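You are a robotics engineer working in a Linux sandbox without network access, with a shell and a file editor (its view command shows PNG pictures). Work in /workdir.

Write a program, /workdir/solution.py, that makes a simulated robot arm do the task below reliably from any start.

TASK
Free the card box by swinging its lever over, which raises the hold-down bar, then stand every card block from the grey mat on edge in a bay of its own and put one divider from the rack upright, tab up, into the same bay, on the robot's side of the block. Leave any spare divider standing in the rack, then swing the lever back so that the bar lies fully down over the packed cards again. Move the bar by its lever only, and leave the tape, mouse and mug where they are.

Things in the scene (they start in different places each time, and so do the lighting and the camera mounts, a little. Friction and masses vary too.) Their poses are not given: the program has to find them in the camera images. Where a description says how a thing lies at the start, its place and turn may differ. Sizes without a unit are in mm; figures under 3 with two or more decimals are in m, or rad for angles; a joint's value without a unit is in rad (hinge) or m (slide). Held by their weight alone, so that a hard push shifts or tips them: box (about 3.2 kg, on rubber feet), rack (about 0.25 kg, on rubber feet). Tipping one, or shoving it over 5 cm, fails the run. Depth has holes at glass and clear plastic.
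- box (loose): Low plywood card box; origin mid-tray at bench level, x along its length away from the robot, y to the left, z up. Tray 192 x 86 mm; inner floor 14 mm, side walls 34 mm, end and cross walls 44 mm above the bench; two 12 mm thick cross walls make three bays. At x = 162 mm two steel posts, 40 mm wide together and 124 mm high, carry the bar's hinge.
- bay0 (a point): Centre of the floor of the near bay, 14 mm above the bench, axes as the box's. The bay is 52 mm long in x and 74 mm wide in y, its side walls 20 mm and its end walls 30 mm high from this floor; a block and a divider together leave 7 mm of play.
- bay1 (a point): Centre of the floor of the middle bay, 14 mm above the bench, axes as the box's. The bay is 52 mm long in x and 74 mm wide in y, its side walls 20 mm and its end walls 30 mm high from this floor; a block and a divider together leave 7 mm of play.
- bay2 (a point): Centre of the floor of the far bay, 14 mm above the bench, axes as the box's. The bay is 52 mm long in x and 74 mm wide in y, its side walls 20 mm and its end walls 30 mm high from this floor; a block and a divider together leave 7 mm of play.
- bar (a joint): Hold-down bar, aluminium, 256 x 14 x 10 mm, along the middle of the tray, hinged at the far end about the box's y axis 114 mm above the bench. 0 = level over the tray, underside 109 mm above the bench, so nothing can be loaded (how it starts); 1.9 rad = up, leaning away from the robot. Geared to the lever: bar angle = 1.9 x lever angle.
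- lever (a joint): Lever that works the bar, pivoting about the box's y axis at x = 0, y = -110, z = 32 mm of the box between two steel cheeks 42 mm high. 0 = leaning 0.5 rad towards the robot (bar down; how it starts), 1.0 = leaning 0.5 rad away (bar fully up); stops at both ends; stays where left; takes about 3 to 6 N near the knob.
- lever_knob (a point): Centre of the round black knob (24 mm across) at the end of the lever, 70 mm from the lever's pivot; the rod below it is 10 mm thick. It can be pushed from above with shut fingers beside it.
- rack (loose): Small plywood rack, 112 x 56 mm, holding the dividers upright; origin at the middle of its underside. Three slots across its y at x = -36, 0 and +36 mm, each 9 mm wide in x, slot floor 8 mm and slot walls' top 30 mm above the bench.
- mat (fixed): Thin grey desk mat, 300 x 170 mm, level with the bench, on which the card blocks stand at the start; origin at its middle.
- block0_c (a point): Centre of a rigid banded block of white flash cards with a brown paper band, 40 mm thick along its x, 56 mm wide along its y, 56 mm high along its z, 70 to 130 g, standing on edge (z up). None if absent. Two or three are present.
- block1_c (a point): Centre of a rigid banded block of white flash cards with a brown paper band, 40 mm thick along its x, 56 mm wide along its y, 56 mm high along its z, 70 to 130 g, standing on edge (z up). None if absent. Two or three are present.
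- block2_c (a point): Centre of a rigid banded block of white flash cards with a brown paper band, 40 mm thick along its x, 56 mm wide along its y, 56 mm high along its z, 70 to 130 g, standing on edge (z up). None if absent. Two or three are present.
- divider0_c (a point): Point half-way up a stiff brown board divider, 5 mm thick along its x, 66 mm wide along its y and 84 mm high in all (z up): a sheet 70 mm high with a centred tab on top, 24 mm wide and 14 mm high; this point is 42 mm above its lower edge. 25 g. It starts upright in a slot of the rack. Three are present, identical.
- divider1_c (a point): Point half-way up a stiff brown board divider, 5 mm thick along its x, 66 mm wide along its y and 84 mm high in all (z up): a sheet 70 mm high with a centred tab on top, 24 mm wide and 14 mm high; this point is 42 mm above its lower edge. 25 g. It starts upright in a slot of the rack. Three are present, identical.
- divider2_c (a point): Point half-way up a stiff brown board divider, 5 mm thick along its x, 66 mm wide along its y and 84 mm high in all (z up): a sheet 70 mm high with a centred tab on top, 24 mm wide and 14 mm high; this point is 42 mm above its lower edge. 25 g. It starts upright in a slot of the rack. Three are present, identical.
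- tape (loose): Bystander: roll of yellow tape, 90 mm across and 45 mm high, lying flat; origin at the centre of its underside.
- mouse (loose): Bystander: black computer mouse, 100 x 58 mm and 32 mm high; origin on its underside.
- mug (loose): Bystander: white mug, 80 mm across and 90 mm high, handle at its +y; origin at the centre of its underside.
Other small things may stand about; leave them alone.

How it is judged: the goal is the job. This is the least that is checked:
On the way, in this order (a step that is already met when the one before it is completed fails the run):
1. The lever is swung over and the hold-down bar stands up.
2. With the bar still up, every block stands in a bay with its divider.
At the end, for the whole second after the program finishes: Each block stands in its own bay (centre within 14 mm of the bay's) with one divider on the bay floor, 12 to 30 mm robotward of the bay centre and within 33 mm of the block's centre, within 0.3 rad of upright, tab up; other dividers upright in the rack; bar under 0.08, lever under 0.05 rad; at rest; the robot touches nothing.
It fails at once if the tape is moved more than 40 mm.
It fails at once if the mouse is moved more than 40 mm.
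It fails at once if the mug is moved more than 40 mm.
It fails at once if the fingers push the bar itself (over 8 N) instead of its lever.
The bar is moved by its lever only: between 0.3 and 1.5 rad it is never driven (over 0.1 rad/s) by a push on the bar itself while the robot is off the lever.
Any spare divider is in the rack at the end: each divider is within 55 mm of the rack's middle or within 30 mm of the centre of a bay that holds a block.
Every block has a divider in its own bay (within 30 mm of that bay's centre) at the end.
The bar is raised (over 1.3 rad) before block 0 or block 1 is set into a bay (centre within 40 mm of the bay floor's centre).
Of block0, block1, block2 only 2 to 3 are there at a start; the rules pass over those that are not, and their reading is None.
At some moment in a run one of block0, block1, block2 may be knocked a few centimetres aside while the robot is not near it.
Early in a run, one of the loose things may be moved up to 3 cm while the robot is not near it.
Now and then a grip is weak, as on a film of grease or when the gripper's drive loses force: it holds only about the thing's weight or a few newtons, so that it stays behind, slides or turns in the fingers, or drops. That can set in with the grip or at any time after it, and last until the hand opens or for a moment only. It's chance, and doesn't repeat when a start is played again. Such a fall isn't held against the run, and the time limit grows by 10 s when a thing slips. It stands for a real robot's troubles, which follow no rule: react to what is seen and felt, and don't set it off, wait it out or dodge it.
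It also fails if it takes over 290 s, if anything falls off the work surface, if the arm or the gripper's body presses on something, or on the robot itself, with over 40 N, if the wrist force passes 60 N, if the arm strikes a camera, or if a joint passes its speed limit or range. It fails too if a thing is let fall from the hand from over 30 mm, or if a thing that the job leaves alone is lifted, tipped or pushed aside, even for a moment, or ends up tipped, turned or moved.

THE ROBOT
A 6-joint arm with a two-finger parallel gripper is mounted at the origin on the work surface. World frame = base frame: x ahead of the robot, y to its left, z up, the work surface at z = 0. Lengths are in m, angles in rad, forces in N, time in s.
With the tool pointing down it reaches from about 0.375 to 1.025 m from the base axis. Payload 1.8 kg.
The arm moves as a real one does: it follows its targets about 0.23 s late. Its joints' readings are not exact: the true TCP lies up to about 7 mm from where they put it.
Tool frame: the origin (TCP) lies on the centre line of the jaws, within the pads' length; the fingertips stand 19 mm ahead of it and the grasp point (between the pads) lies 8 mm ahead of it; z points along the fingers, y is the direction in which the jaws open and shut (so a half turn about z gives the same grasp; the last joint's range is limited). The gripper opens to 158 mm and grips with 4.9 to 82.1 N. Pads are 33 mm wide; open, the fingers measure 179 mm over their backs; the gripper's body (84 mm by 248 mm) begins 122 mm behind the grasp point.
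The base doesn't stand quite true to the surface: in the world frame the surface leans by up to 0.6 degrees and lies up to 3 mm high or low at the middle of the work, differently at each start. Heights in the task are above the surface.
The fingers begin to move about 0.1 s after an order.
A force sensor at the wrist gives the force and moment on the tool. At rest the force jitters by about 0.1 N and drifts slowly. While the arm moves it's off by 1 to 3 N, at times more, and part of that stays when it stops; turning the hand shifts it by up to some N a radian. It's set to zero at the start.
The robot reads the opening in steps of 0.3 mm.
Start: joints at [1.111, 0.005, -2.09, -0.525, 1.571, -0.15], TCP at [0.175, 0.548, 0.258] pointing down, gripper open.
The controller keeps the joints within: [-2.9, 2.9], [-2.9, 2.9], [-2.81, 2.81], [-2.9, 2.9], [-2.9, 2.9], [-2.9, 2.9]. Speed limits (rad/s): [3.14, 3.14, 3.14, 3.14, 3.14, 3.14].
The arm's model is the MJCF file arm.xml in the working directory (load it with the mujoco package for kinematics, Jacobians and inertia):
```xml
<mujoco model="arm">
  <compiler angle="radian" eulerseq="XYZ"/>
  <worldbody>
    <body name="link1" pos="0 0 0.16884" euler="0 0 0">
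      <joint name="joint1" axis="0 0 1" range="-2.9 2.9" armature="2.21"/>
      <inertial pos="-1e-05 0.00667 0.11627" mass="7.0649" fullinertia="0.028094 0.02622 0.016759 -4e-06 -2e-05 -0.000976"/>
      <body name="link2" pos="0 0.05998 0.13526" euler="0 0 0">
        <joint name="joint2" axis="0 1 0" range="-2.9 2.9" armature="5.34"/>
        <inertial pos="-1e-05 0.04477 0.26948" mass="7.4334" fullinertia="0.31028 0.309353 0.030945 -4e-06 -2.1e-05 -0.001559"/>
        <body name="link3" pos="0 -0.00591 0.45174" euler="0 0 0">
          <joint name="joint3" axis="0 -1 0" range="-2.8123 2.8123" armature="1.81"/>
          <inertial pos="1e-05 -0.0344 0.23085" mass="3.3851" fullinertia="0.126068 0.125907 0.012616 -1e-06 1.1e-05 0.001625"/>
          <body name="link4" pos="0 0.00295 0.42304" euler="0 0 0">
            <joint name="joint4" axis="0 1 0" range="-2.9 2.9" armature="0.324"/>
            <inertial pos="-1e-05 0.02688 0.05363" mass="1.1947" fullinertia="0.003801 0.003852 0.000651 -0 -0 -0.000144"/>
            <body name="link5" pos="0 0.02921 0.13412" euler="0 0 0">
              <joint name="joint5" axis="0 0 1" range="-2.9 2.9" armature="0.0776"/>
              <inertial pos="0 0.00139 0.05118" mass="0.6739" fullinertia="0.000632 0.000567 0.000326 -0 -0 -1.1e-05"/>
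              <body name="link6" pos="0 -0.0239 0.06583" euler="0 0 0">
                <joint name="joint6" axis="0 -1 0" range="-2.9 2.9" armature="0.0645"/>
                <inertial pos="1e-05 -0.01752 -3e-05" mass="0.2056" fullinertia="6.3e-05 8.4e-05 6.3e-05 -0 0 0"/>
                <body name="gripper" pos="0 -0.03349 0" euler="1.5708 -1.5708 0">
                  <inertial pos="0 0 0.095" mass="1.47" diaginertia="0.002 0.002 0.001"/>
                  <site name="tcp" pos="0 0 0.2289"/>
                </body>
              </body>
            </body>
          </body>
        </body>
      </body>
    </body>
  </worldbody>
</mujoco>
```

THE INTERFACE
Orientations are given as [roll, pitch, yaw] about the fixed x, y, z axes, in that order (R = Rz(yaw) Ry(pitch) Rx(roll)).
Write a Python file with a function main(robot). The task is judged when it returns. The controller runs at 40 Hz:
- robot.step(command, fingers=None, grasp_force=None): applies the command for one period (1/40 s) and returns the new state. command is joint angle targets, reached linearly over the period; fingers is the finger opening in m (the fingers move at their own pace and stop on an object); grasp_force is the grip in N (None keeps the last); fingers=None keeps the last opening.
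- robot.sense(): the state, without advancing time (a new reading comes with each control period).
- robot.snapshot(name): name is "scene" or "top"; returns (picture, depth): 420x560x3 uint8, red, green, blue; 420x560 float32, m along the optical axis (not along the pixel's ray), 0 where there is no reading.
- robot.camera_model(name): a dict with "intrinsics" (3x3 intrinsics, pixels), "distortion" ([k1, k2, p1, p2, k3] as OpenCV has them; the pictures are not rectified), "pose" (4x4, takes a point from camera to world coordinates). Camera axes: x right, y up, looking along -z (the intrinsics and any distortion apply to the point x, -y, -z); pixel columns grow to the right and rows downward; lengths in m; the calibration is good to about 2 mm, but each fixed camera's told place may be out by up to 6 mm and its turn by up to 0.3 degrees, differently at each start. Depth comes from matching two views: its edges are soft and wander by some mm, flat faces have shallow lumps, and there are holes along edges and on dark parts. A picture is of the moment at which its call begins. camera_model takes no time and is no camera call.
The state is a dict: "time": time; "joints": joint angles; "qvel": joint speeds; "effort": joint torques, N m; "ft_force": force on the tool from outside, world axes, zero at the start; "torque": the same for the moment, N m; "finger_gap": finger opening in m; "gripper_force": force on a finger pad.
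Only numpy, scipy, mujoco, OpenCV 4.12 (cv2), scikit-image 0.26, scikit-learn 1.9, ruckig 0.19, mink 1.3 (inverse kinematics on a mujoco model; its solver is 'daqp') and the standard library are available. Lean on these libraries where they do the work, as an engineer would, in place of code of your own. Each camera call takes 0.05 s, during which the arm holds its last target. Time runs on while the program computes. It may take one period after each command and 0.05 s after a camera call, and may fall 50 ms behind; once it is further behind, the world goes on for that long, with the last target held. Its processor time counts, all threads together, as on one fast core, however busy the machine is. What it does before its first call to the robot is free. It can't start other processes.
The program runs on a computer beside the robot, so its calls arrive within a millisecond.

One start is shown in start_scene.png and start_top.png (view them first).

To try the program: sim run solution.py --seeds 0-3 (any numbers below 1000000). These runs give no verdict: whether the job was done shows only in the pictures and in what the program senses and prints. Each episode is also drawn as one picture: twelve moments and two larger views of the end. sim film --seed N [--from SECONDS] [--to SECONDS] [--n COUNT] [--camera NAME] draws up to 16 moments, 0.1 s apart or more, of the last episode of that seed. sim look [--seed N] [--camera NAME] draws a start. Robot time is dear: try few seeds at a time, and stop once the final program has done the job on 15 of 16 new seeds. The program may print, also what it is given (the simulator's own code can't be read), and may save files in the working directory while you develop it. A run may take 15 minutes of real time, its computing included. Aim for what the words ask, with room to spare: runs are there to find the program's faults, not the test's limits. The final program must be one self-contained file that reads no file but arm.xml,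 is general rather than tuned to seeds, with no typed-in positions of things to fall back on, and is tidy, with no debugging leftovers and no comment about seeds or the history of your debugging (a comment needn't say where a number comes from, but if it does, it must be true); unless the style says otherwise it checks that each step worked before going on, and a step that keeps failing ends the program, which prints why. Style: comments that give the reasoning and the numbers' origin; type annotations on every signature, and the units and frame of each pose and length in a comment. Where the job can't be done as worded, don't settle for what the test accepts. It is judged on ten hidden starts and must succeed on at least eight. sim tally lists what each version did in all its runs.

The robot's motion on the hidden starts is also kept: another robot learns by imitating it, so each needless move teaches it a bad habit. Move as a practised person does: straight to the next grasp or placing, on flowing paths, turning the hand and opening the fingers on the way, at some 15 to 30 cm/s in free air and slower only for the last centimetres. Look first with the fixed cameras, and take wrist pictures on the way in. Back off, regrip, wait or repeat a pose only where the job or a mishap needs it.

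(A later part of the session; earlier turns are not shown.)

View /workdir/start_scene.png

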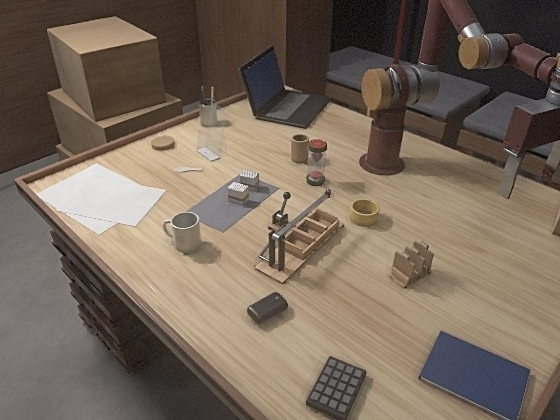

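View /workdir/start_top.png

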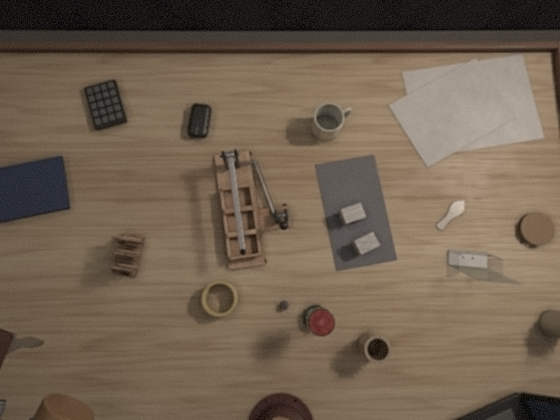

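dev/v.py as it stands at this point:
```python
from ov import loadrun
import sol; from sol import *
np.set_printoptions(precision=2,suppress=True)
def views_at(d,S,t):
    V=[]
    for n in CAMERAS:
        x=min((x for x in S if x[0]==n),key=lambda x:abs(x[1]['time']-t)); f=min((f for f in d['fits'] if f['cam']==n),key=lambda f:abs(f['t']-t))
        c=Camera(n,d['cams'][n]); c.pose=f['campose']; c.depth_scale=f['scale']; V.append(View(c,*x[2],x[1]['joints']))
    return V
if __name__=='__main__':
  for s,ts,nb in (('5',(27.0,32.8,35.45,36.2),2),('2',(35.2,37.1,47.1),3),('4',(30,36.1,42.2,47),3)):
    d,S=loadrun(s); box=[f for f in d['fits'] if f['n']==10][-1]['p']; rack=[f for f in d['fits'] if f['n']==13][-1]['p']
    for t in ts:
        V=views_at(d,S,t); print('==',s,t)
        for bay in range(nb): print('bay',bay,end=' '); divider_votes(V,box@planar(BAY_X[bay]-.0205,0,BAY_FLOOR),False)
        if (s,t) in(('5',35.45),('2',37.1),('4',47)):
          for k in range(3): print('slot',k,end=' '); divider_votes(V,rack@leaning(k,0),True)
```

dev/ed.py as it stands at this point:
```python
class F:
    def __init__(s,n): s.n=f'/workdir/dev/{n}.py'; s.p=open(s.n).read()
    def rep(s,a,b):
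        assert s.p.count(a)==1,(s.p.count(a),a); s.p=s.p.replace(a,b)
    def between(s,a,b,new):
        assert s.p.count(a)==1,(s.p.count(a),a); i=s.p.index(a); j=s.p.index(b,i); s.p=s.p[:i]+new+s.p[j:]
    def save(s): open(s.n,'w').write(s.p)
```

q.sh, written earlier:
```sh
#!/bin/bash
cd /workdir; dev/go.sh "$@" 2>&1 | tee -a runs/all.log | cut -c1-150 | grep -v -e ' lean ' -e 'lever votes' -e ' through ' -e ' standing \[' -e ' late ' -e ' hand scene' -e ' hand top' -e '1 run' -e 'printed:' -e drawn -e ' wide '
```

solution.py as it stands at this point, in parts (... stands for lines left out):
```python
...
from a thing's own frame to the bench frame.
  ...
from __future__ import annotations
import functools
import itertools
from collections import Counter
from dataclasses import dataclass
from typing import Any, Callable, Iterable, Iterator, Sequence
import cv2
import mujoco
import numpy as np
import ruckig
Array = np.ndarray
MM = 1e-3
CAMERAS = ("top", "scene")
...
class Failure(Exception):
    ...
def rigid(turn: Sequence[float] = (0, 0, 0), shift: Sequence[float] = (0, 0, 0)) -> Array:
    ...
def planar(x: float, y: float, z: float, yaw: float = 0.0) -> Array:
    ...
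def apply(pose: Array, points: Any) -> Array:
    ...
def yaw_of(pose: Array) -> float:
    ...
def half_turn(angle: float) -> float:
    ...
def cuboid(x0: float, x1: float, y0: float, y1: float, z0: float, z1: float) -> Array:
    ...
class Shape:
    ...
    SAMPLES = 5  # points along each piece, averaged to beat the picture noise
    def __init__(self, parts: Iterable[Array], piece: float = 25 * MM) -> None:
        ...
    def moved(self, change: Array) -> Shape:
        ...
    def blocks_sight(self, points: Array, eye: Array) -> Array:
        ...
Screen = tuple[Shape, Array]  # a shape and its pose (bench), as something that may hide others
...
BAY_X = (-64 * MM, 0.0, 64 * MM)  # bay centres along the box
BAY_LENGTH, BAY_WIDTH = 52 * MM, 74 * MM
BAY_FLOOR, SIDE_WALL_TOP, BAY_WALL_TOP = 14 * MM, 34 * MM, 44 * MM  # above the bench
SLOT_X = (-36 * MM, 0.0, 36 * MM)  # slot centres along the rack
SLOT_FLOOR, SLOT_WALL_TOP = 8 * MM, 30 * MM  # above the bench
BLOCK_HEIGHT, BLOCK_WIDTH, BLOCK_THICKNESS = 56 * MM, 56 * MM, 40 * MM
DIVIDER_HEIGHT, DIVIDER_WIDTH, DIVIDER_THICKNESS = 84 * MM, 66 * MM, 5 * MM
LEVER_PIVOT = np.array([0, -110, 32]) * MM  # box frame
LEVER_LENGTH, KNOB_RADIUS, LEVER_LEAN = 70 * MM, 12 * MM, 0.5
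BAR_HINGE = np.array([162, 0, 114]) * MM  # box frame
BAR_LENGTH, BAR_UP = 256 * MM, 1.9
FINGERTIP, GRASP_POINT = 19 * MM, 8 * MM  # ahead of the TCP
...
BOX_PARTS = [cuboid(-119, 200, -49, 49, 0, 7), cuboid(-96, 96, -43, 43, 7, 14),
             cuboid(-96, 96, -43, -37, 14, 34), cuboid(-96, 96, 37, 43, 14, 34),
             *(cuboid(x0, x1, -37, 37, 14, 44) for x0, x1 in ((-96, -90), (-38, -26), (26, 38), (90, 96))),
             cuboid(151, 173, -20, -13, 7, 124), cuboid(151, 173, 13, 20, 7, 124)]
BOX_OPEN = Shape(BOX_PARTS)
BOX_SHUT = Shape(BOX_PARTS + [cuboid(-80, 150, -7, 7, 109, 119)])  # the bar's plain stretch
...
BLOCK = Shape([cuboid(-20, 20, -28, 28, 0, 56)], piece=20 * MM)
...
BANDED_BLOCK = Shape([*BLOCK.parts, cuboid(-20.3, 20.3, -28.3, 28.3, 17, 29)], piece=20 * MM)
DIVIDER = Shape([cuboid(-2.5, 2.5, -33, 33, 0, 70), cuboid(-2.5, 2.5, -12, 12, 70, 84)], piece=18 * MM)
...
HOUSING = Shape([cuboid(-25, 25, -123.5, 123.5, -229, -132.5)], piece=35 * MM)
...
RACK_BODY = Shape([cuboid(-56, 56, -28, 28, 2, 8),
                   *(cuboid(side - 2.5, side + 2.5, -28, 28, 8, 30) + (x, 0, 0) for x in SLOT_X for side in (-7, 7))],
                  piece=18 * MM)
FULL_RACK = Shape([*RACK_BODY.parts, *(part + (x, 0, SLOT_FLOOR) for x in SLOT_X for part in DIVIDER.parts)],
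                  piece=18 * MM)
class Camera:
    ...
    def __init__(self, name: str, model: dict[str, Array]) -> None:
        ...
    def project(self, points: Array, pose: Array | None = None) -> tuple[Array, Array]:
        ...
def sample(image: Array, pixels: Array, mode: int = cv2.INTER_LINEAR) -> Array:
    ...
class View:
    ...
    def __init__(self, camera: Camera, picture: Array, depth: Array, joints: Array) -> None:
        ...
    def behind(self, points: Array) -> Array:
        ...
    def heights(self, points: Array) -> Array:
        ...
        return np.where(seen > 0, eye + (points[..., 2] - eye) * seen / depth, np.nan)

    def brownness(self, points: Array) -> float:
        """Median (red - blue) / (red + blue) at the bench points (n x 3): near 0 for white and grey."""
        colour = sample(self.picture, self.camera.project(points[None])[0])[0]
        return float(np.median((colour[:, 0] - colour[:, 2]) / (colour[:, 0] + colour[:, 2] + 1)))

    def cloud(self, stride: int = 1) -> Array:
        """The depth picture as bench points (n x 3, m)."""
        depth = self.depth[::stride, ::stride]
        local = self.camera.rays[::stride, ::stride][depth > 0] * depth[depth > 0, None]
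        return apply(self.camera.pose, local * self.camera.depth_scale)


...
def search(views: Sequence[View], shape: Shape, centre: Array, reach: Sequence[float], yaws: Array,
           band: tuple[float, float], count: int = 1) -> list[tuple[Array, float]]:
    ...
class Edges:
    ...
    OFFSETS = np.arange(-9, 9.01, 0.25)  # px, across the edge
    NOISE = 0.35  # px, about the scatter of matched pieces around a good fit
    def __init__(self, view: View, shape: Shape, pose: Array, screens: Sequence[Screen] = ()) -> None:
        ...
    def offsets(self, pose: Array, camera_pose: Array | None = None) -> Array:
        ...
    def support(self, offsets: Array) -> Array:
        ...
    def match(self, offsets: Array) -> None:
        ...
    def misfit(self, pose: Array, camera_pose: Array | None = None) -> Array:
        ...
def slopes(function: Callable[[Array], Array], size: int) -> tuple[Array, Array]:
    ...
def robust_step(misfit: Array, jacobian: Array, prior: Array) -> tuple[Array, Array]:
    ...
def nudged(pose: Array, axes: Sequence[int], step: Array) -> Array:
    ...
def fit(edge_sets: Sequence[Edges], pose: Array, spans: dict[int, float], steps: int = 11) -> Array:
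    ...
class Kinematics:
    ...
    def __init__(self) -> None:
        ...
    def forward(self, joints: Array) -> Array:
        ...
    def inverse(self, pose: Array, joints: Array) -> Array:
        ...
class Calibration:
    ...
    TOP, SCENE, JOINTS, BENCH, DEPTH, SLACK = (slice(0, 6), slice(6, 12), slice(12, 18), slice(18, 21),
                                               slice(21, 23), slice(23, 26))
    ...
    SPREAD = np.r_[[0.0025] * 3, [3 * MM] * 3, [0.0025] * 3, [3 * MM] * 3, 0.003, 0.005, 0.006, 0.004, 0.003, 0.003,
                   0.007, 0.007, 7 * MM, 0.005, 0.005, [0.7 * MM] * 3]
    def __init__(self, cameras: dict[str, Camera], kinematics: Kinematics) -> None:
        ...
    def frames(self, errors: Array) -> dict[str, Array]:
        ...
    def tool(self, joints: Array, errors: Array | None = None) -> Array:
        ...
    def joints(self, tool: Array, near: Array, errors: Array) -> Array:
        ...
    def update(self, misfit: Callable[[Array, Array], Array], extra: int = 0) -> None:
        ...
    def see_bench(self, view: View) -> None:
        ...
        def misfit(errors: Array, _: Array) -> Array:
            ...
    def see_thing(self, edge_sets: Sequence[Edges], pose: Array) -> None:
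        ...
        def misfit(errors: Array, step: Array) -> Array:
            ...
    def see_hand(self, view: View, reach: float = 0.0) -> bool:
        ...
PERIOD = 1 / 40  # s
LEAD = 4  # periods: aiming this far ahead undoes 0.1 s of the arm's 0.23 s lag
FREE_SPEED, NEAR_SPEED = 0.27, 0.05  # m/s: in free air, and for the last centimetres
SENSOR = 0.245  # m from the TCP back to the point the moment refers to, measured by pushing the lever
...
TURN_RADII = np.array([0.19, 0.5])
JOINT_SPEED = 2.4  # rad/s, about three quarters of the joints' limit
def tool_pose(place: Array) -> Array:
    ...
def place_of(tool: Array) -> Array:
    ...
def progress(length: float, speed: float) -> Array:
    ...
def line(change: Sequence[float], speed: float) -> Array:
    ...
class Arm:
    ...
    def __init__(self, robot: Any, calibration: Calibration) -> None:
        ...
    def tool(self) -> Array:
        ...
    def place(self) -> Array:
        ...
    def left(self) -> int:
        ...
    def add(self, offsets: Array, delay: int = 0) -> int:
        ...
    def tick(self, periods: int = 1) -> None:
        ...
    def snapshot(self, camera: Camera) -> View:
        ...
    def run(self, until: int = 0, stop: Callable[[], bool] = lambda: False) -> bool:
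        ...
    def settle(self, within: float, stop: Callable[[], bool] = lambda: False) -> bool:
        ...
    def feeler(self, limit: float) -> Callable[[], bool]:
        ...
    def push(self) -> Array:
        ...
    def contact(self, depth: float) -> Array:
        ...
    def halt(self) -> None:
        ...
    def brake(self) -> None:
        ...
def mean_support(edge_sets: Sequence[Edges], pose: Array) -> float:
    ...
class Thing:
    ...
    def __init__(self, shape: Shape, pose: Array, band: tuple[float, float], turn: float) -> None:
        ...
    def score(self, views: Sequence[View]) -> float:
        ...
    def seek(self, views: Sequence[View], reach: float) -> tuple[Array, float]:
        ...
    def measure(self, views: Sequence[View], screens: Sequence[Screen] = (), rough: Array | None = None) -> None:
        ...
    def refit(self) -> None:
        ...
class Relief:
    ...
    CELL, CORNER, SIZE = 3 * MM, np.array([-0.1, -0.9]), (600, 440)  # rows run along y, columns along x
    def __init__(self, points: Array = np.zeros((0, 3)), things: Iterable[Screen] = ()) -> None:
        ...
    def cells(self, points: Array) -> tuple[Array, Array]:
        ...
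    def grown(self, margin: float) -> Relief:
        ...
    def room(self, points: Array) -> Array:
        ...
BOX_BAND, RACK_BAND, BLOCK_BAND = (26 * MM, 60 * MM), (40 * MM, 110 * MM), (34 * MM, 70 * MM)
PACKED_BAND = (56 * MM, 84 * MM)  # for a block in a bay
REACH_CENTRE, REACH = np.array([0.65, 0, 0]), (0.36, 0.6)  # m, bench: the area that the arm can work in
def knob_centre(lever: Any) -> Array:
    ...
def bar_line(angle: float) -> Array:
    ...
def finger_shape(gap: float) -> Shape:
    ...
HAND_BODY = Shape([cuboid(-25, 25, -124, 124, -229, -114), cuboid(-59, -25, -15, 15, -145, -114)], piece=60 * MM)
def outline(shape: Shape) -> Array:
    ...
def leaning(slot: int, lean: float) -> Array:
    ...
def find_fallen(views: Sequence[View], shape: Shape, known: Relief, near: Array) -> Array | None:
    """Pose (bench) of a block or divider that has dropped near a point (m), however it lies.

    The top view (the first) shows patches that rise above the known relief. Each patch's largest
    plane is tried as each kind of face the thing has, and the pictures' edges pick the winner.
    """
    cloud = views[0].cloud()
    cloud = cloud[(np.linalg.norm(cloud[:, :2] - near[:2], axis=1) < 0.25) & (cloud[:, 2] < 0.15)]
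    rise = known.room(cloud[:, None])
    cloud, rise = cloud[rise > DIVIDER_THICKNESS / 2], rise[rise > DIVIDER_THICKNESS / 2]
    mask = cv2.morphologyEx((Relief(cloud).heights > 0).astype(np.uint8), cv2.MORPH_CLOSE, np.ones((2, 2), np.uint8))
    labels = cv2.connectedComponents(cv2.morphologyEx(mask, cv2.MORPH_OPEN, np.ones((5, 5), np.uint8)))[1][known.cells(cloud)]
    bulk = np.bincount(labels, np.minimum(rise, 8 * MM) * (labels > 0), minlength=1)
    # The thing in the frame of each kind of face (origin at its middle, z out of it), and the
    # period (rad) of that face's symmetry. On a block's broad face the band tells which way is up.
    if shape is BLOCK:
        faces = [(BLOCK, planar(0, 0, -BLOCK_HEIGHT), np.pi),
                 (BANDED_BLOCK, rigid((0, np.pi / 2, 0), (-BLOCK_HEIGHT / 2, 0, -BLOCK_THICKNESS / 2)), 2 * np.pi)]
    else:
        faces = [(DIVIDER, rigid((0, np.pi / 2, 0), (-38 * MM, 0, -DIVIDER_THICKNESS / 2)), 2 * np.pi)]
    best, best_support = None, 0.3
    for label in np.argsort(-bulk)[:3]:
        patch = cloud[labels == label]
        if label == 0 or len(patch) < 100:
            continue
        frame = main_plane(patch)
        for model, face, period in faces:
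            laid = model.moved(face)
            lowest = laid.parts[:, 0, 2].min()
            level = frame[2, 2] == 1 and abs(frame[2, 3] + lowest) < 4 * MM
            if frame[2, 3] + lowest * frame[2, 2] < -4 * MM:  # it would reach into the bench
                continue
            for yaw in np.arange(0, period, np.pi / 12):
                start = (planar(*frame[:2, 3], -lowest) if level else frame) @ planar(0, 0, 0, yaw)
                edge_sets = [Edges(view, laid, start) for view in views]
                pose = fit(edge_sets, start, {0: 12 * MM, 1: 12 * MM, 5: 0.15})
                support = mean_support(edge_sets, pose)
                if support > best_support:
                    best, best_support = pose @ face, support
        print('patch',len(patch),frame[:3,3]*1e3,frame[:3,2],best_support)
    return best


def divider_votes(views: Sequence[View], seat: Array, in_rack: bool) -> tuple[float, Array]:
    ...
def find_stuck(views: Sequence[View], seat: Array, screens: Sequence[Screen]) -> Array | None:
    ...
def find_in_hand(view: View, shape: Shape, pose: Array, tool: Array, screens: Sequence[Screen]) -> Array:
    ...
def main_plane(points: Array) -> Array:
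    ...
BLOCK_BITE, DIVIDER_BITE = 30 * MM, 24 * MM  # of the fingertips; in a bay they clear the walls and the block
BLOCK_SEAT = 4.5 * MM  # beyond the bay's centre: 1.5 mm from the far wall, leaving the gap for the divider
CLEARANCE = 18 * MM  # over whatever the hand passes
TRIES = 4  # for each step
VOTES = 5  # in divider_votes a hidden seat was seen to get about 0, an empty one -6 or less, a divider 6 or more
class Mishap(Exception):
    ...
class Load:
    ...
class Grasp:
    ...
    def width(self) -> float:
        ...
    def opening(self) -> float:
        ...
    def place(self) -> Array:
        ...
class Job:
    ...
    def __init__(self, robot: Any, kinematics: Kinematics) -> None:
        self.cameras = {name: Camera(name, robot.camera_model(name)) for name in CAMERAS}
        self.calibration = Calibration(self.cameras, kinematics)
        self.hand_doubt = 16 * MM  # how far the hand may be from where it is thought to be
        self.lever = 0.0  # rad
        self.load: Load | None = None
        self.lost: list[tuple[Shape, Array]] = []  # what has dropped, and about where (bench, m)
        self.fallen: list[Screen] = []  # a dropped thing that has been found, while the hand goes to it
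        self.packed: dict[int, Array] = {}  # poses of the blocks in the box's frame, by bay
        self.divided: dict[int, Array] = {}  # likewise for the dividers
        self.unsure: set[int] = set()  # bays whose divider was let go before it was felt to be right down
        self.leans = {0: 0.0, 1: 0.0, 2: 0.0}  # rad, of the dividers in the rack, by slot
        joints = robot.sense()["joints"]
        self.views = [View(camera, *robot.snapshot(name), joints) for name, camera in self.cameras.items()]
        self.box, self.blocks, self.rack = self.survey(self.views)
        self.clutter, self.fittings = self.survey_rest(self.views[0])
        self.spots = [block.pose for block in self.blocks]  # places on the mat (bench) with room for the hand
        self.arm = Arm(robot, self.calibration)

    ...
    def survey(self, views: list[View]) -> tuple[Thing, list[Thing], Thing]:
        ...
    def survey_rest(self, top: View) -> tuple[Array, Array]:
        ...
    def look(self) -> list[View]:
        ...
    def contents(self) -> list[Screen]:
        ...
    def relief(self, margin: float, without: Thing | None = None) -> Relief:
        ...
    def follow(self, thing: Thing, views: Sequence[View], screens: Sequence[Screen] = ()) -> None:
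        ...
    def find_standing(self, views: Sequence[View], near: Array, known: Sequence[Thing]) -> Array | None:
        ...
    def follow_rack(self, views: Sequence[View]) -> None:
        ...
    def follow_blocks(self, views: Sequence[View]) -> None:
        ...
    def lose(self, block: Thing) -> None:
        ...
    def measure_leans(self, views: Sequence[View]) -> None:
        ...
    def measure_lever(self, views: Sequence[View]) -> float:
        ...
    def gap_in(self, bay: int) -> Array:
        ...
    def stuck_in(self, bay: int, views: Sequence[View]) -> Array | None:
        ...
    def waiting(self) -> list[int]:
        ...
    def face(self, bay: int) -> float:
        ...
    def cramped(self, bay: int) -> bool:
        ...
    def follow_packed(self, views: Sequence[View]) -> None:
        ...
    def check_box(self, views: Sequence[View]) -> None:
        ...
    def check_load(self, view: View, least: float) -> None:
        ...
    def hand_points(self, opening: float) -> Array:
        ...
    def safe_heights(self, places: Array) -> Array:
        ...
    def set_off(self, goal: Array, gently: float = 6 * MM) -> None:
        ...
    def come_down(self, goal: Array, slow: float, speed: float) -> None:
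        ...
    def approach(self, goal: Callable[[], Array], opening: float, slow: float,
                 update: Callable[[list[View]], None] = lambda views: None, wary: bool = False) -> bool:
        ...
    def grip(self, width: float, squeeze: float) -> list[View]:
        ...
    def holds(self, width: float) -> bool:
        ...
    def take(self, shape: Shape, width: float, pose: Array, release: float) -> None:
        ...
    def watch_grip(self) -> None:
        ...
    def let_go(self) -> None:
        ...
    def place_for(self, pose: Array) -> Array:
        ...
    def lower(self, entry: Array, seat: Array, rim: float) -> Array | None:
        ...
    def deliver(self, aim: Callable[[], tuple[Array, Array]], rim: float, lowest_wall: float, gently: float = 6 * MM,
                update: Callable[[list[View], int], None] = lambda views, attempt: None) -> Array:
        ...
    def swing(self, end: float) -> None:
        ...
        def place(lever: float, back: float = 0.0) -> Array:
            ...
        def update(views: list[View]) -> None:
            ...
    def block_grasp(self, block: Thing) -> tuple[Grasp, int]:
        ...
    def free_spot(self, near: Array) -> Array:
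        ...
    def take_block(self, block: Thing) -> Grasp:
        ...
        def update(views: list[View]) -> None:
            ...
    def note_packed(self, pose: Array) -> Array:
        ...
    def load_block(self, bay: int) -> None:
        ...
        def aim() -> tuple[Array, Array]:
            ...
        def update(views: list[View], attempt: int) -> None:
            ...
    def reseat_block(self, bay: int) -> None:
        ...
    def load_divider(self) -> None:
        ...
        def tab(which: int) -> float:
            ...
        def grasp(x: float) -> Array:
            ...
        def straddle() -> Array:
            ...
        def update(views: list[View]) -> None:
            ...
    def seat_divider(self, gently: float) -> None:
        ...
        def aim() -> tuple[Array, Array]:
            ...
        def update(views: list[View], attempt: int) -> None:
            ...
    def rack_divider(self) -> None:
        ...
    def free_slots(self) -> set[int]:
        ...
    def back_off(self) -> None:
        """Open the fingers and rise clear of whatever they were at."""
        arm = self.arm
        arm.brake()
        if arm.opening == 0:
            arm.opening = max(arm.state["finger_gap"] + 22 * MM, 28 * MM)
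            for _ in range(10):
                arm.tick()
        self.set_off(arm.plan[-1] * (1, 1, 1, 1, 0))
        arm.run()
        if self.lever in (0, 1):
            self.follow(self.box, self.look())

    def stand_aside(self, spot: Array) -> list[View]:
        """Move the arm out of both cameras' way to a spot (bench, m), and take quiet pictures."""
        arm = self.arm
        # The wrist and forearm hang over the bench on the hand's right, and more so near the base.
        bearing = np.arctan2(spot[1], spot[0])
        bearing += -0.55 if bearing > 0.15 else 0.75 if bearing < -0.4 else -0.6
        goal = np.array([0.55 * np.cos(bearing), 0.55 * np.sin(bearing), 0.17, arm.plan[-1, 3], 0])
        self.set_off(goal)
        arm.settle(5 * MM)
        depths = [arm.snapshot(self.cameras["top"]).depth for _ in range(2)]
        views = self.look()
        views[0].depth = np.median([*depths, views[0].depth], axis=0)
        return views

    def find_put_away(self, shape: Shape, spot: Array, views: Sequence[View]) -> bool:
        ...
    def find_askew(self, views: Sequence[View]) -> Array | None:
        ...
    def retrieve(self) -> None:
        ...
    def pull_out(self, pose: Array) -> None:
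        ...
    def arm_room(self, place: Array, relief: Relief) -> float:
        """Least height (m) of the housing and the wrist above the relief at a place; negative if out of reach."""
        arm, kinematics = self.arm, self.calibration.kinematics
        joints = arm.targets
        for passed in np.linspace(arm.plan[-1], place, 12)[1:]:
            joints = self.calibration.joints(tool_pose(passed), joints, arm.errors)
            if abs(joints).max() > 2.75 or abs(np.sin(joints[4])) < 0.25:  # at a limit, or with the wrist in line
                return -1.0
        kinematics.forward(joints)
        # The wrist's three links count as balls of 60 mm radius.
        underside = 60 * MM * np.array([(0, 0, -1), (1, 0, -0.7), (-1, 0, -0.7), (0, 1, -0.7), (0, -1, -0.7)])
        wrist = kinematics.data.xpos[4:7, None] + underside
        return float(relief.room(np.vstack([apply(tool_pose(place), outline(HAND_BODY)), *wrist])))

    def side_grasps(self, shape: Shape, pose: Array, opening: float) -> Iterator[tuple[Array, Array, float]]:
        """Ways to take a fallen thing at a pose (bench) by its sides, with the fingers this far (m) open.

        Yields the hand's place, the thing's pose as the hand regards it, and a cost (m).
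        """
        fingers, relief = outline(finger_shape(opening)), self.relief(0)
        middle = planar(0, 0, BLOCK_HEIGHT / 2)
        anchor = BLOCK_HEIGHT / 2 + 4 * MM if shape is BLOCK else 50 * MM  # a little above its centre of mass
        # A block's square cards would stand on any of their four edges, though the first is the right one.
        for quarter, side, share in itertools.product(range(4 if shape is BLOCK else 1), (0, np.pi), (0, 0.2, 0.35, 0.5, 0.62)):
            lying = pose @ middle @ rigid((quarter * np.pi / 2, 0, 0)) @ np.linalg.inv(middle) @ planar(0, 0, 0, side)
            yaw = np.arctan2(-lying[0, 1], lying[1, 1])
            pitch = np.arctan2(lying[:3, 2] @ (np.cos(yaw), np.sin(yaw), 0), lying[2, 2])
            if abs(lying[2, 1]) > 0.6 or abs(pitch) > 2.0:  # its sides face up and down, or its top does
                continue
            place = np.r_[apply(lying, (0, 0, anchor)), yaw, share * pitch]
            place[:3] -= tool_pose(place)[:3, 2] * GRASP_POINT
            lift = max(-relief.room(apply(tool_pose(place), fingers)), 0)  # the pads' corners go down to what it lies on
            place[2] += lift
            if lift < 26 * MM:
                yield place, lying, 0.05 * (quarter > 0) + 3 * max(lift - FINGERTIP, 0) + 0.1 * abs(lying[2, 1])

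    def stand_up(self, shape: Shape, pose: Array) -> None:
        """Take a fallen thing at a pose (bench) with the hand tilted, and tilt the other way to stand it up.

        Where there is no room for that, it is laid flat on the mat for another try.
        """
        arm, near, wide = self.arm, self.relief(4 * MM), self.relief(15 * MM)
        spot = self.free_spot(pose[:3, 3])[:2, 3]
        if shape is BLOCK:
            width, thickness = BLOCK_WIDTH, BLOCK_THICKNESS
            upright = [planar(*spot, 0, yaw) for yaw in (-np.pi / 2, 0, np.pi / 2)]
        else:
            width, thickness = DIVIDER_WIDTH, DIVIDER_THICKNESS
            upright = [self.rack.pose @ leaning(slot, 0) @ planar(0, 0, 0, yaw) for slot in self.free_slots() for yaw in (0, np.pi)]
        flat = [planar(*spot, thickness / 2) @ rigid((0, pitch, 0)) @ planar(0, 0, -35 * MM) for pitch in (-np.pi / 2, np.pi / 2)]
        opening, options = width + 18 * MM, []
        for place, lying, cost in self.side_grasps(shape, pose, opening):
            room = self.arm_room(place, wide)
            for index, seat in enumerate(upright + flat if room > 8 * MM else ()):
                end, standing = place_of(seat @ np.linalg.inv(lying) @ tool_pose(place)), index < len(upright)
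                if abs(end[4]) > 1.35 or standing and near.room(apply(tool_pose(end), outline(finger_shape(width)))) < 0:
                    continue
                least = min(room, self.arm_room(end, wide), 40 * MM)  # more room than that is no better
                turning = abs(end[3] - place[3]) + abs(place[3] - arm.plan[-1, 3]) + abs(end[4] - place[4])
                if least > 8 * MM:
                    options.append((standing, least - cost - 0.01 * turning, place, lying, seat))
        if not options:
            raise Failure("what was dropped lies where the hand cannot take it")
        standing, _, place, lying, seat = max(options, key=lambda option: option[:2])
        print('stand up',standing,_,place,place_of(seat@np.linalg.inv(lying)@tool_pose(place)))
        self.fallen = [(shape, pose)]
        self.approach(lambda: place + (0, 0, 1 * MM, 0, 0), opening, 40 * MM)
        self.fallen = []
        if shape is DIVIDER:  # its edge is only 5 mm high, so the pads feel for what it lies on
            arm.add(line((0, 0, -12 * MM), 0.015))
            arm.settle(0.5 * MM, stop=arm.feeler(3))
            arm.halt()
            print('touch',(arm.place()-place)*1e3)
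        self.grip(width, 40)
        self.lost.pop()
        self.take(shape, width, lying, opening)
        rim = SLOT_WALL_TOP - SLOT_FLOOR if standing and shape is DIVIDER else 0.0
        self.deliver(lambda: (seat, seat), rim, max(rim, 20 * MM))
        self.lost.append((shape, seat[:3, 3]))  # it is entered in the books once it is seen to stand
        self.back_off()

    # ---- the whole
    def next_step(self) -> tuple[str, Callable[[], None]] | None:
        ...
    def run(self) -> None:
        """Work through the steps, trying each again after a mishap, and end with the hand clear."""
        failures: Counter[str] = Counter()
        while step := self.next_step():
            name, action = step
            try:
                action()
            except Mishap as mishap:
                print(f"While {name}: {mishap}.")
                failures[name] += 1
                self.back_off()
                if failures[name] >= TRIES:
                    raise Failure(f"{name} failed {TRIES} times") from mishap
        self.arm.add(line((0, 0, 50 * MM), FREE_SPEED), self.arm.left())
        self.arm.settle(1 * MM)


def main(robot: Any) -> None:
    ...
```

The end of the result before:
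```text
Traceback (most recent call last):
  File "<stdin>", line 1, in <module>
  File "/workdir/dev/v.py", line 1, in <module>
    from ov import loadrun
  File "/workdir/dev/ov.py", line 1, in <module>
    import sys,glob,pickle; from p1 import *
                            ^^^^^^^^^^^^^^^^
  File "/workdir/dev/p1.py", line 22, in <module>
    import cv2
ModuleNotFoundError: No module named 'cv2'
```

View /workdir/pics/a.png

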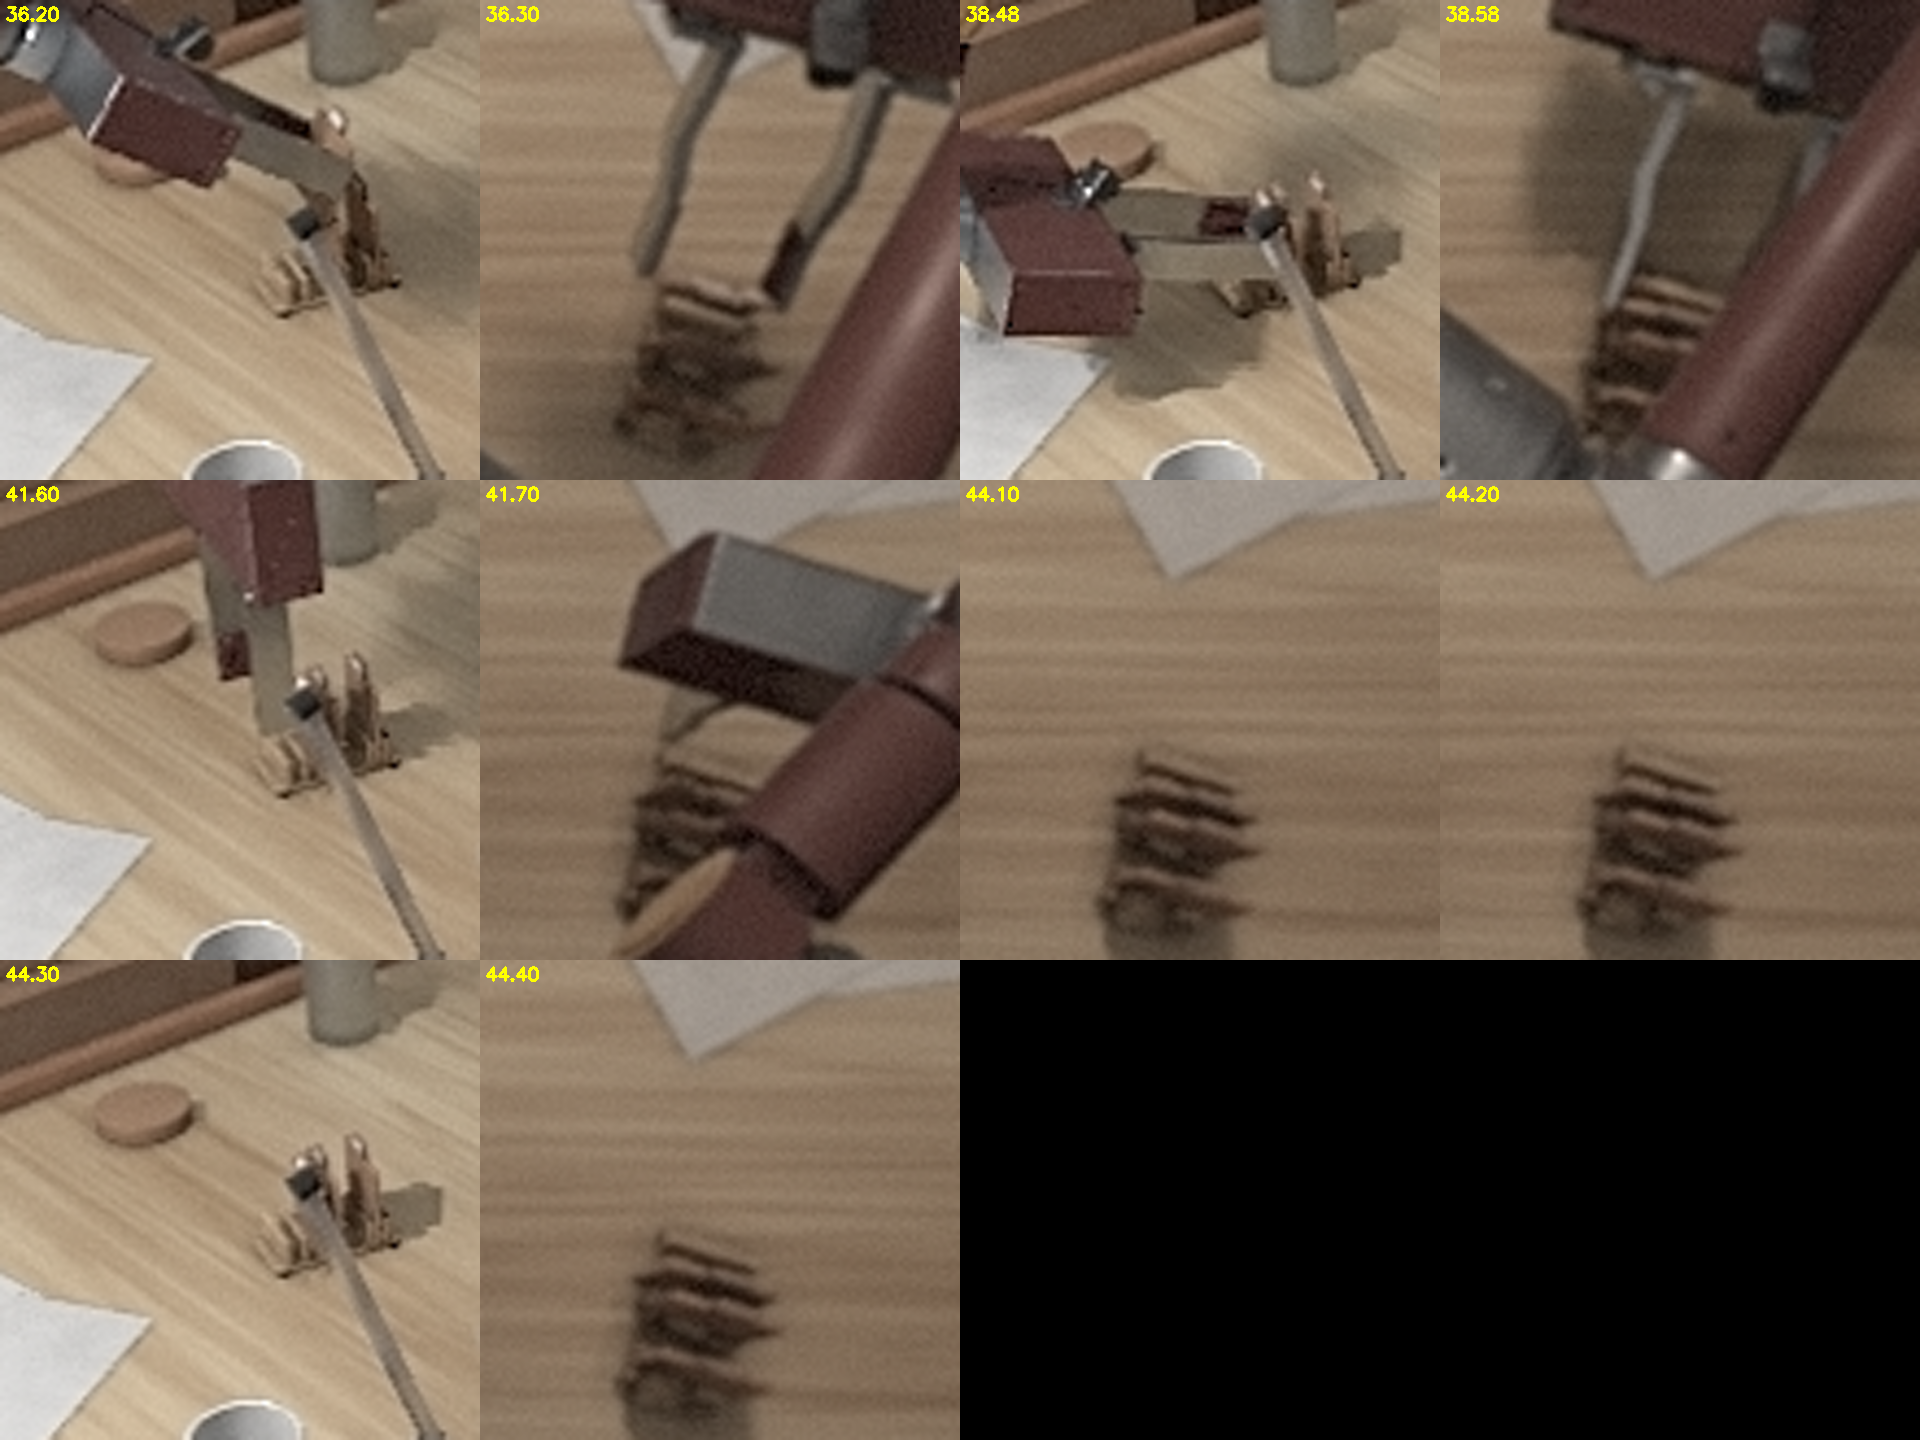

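```bash
cd /workdir; python - <<'E'
import sys; sys.path.insert(0,'dev')
from v import *
d,S=loadrun('27')
V1=views_at(d,S,30)[0]; V2=views_at(d,S,54.1)[0]; V0=View(V1.camera,*S[0][2],S[0][1]['joints'])
g=np.stack([*np.meshgrid(np.linspace(.35,.95,600),np.linspace(-.65,-.05,600)),np.zeros((600,600))],-1)
H=[np.nan_to_num(v.heights(g)) for v in (V0,V1,V2)]
im=lambda h:np.clip(128+h*16000,0,255).astype(np.uint8)
cv2.imwrite('pics/b.png',np.vstack([np.hstack([im(h) for h in H]),np.hstack([im(H[0]*0),im(H[1]-H[0]),im(H[2]-H[0])])]))
E
```

View /workdir/pics/b.png

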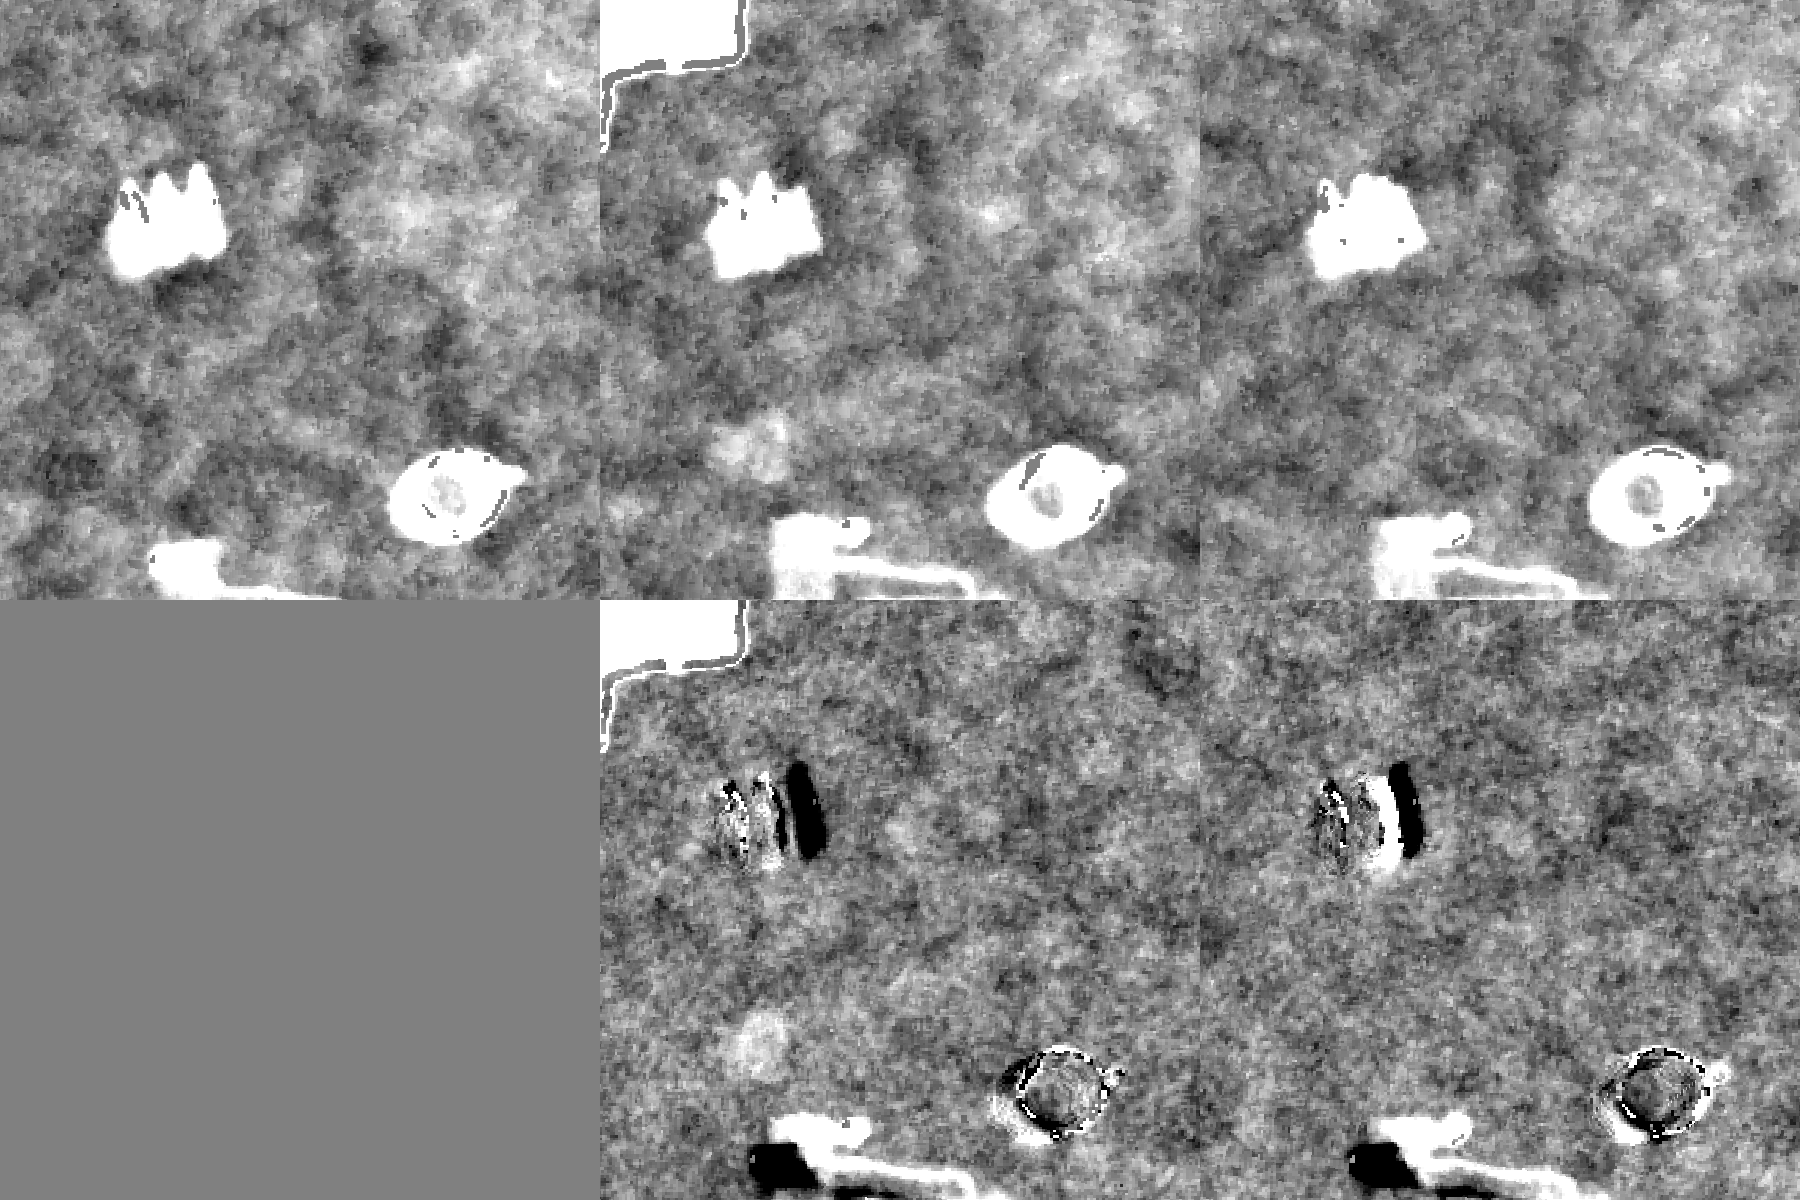

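```bash
cd /workdir/dev; python - <<'E'
from ed import F
f=F('p1')
f.rep("""    def cloud(""",'''    def lumps(self) -> Array:
        """For each pixel, by how much (m) the depth shows the bare bench around it too high."""
        pose = self.camera.pose
        heights = (self.camera.rays @ pose[2, :3]) * self.depth * self.camera.depth_scale + pose[2, 3]
        bare = (abs(heights) < 7 * MM).astype(float)
        return cv2.GaussianBlur(heights * bare, (0, 0), 7) / np.maximum(cv2.GaussianBlur(bare, (0, 0), 7), 0.1)

    def cloud(''')
f.save()
f=F('p2')
f.rep("best, best_support = None, 0.3\n","best, best_support = None, 0.38  # wood grain was seen to give up to 0.37, a divider 0.42 or more\n")
f.save()
f=F('p3')
f.rep("""        self.clutter, self.fittings = self.survey_rest(self.views[0])
""","""        self.first_top = self.views[0]
        self.clutter, self.fittings = self.survey_rest(self.first_top)
""")
f.rep("""        views[0].depth = np.median([*depths, views[0].depth], axis=0)
""","""        depth = np.median([*depths, views[0].depth], axis=0)
        views[0].depth = np.float32(depth + (depth > 0) * self.first_top.lumps())  # they stay, and rival a flat divider
""")
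f.rep("""        for passed in np.linspace(arm.plan[-1], place, 12)[1:]:
            joints = self.calibration.joints(tool_pose(passed), joints, arm.errors)
            if abs(joints).max() > 2.75 or abs(np.sin(joints[4])) < 0.25:  # at a limit, or with the wrist in line
""","""        above = place + (0, 0, 0.12, 0, 0)
        for passed in [*np.linspace(arm.plan[-1], above, 12)[1:], place]:
            joints = self.calibration.joints(tool_pose(passed), joints, arm.errors)
            # Near a joint's limit, with the elbow straight, or with the wrist's axes in line:
            if abs(joints).max() > 2.75 or joints[2] > -0.55 or abs(np.sin(joints[4])) < 0.25:
""")
f.rep("""        flat = [planar(*spot, thickness / 2) @ rigid((0, pitch, 0)) @ planar(0, 0, -35 * MM) for pitch in (-np.pi / 2, np.pi / 2)]
""","""        # Lying across the arm's reach, it can be taken with the hand tilted either way.
        flat = [planar(*spot, thickness / 2, yaw) @ rigid((0, pitch, 0)) @ planar(0, 0, -35 * MM)
                for yaw, pitch in itertools.product((-np.pi / 2, np.pi / 2), repeat=2)]
""")
f.rep("""            print('touch',(arm.place()-place)*1e3)
""","""            print('touch',(arm.place()-place)*1e3)
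            arm.add(line((0, 0, 1 * MM), NEAR_SPEED))  # a pad that rubs on the bench can jam
            arm.settle(0.3 * MM)
""")
f.rep("""        self.back_off()

    # ---- the whole""","""        if not standing:
            raise Mishap("there was no room to stand it up, so it was laid on the mat")
        self.back_off()

    # ---- the whole""")
f.rep("        if arm.opening == 0:\n","        if arm.opening == 0 and arm.state[\"finger_gap\"] > 2 * MM:\n")
f.rep("(0, 0.2, 0.35, 0.5, 0.62)","(0, 0.2, 0.35, 0.48, 0.62)")
f.save()
E
cd ..; EXTRA=dev/x_drop.py dev/q.sh 27 | grep -v -e 'votes -' | sed -n '1,2p;17,$p'
```

```text
seed 27: ran (75.78 s, 1.36 s of it while the program computed)
  peaks (forces smoothed over 0.04 s; joint_speed as a share of its limit): {'wrist_N': 29.03, 'joint_speed': 0.6}
     26.42 INJECT
     26.72 While putting in divider 1: the load has slipped from the fingers.
     30.07 patch 496 [ 503.85 -198.65    4.14] [0. 0. 1.] 0.414
     30.07 stand up False 0.01 [ 0.49 -0.2   0.02 -0.09 -0.  ] [ 0.55  0.35  0.02 -1.57  0.  ]
     32.97 touch [ 0.58 -0.16 -1.8   1.52 -1.38]
     33.87 grip [48.06  0.8  15.74]
     37.29 contact [-4.17 -2.19  5.52] 1.041
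     37.29 lowered [ 1.57 -0.08 -0.32] [25.98  3.03]
     37.52 While picking up what was dropped: there was no room to stand it up, so it was laid on the mat.
     40.82 patch 454 [555.73 349.3    4.17] [0. 0. 1.] 0.4
     40.82 stand up True 0.01 [ 0.55  0.36  0.03 -1.64 -0.75] [ 0.57 -0.43  0.06 -0.29  0.82]
     44.36 touch [ 0.44  0.34 -0.21  0.89 -0.07]
     45.26 grip [25.19  1.21 53.9 ]
     50.16 lowered [-0.66 -0.06  0.81] None
     52.73 votes 15.626 [0. 6. 3.]
     55.73 block in bay 1 [ 1.38 -0.29] -0.012
     55.76 block in bay 0 [ 2.42 -0.08] -0.007
     55.78 grip [ 0.6  -1.12 79.15]
     60.11 lowered [-0.6 -0.1  1. ] None
     63.91 block in bay 0 [ 2.21 -0.3 ] -0.018
     63.93 votes 17.062 [0. 0. 3.]
     63.93 grip [ 0.85 -1.13 79.41]
     68.21 lowered [-0.57  0.02  1.03] None
     69.58 votes 12.864 [0. 6. 3.]
     69.58 votes 12.151 [ 0. -6. 11.]
     72.73 lever short -1.141 [10.06 -0.5  -3.26]
     74.13 Done: the box is packed and shut. [ 1.48  3.3  -3.9   1.91  0.24  2.41 -0.86  5.2   0.13  1.24 -0.19  0.27 -0.49 -0.07]
    weak force: 24.62:6.9 26.62:0.0 55.71:4.9
```

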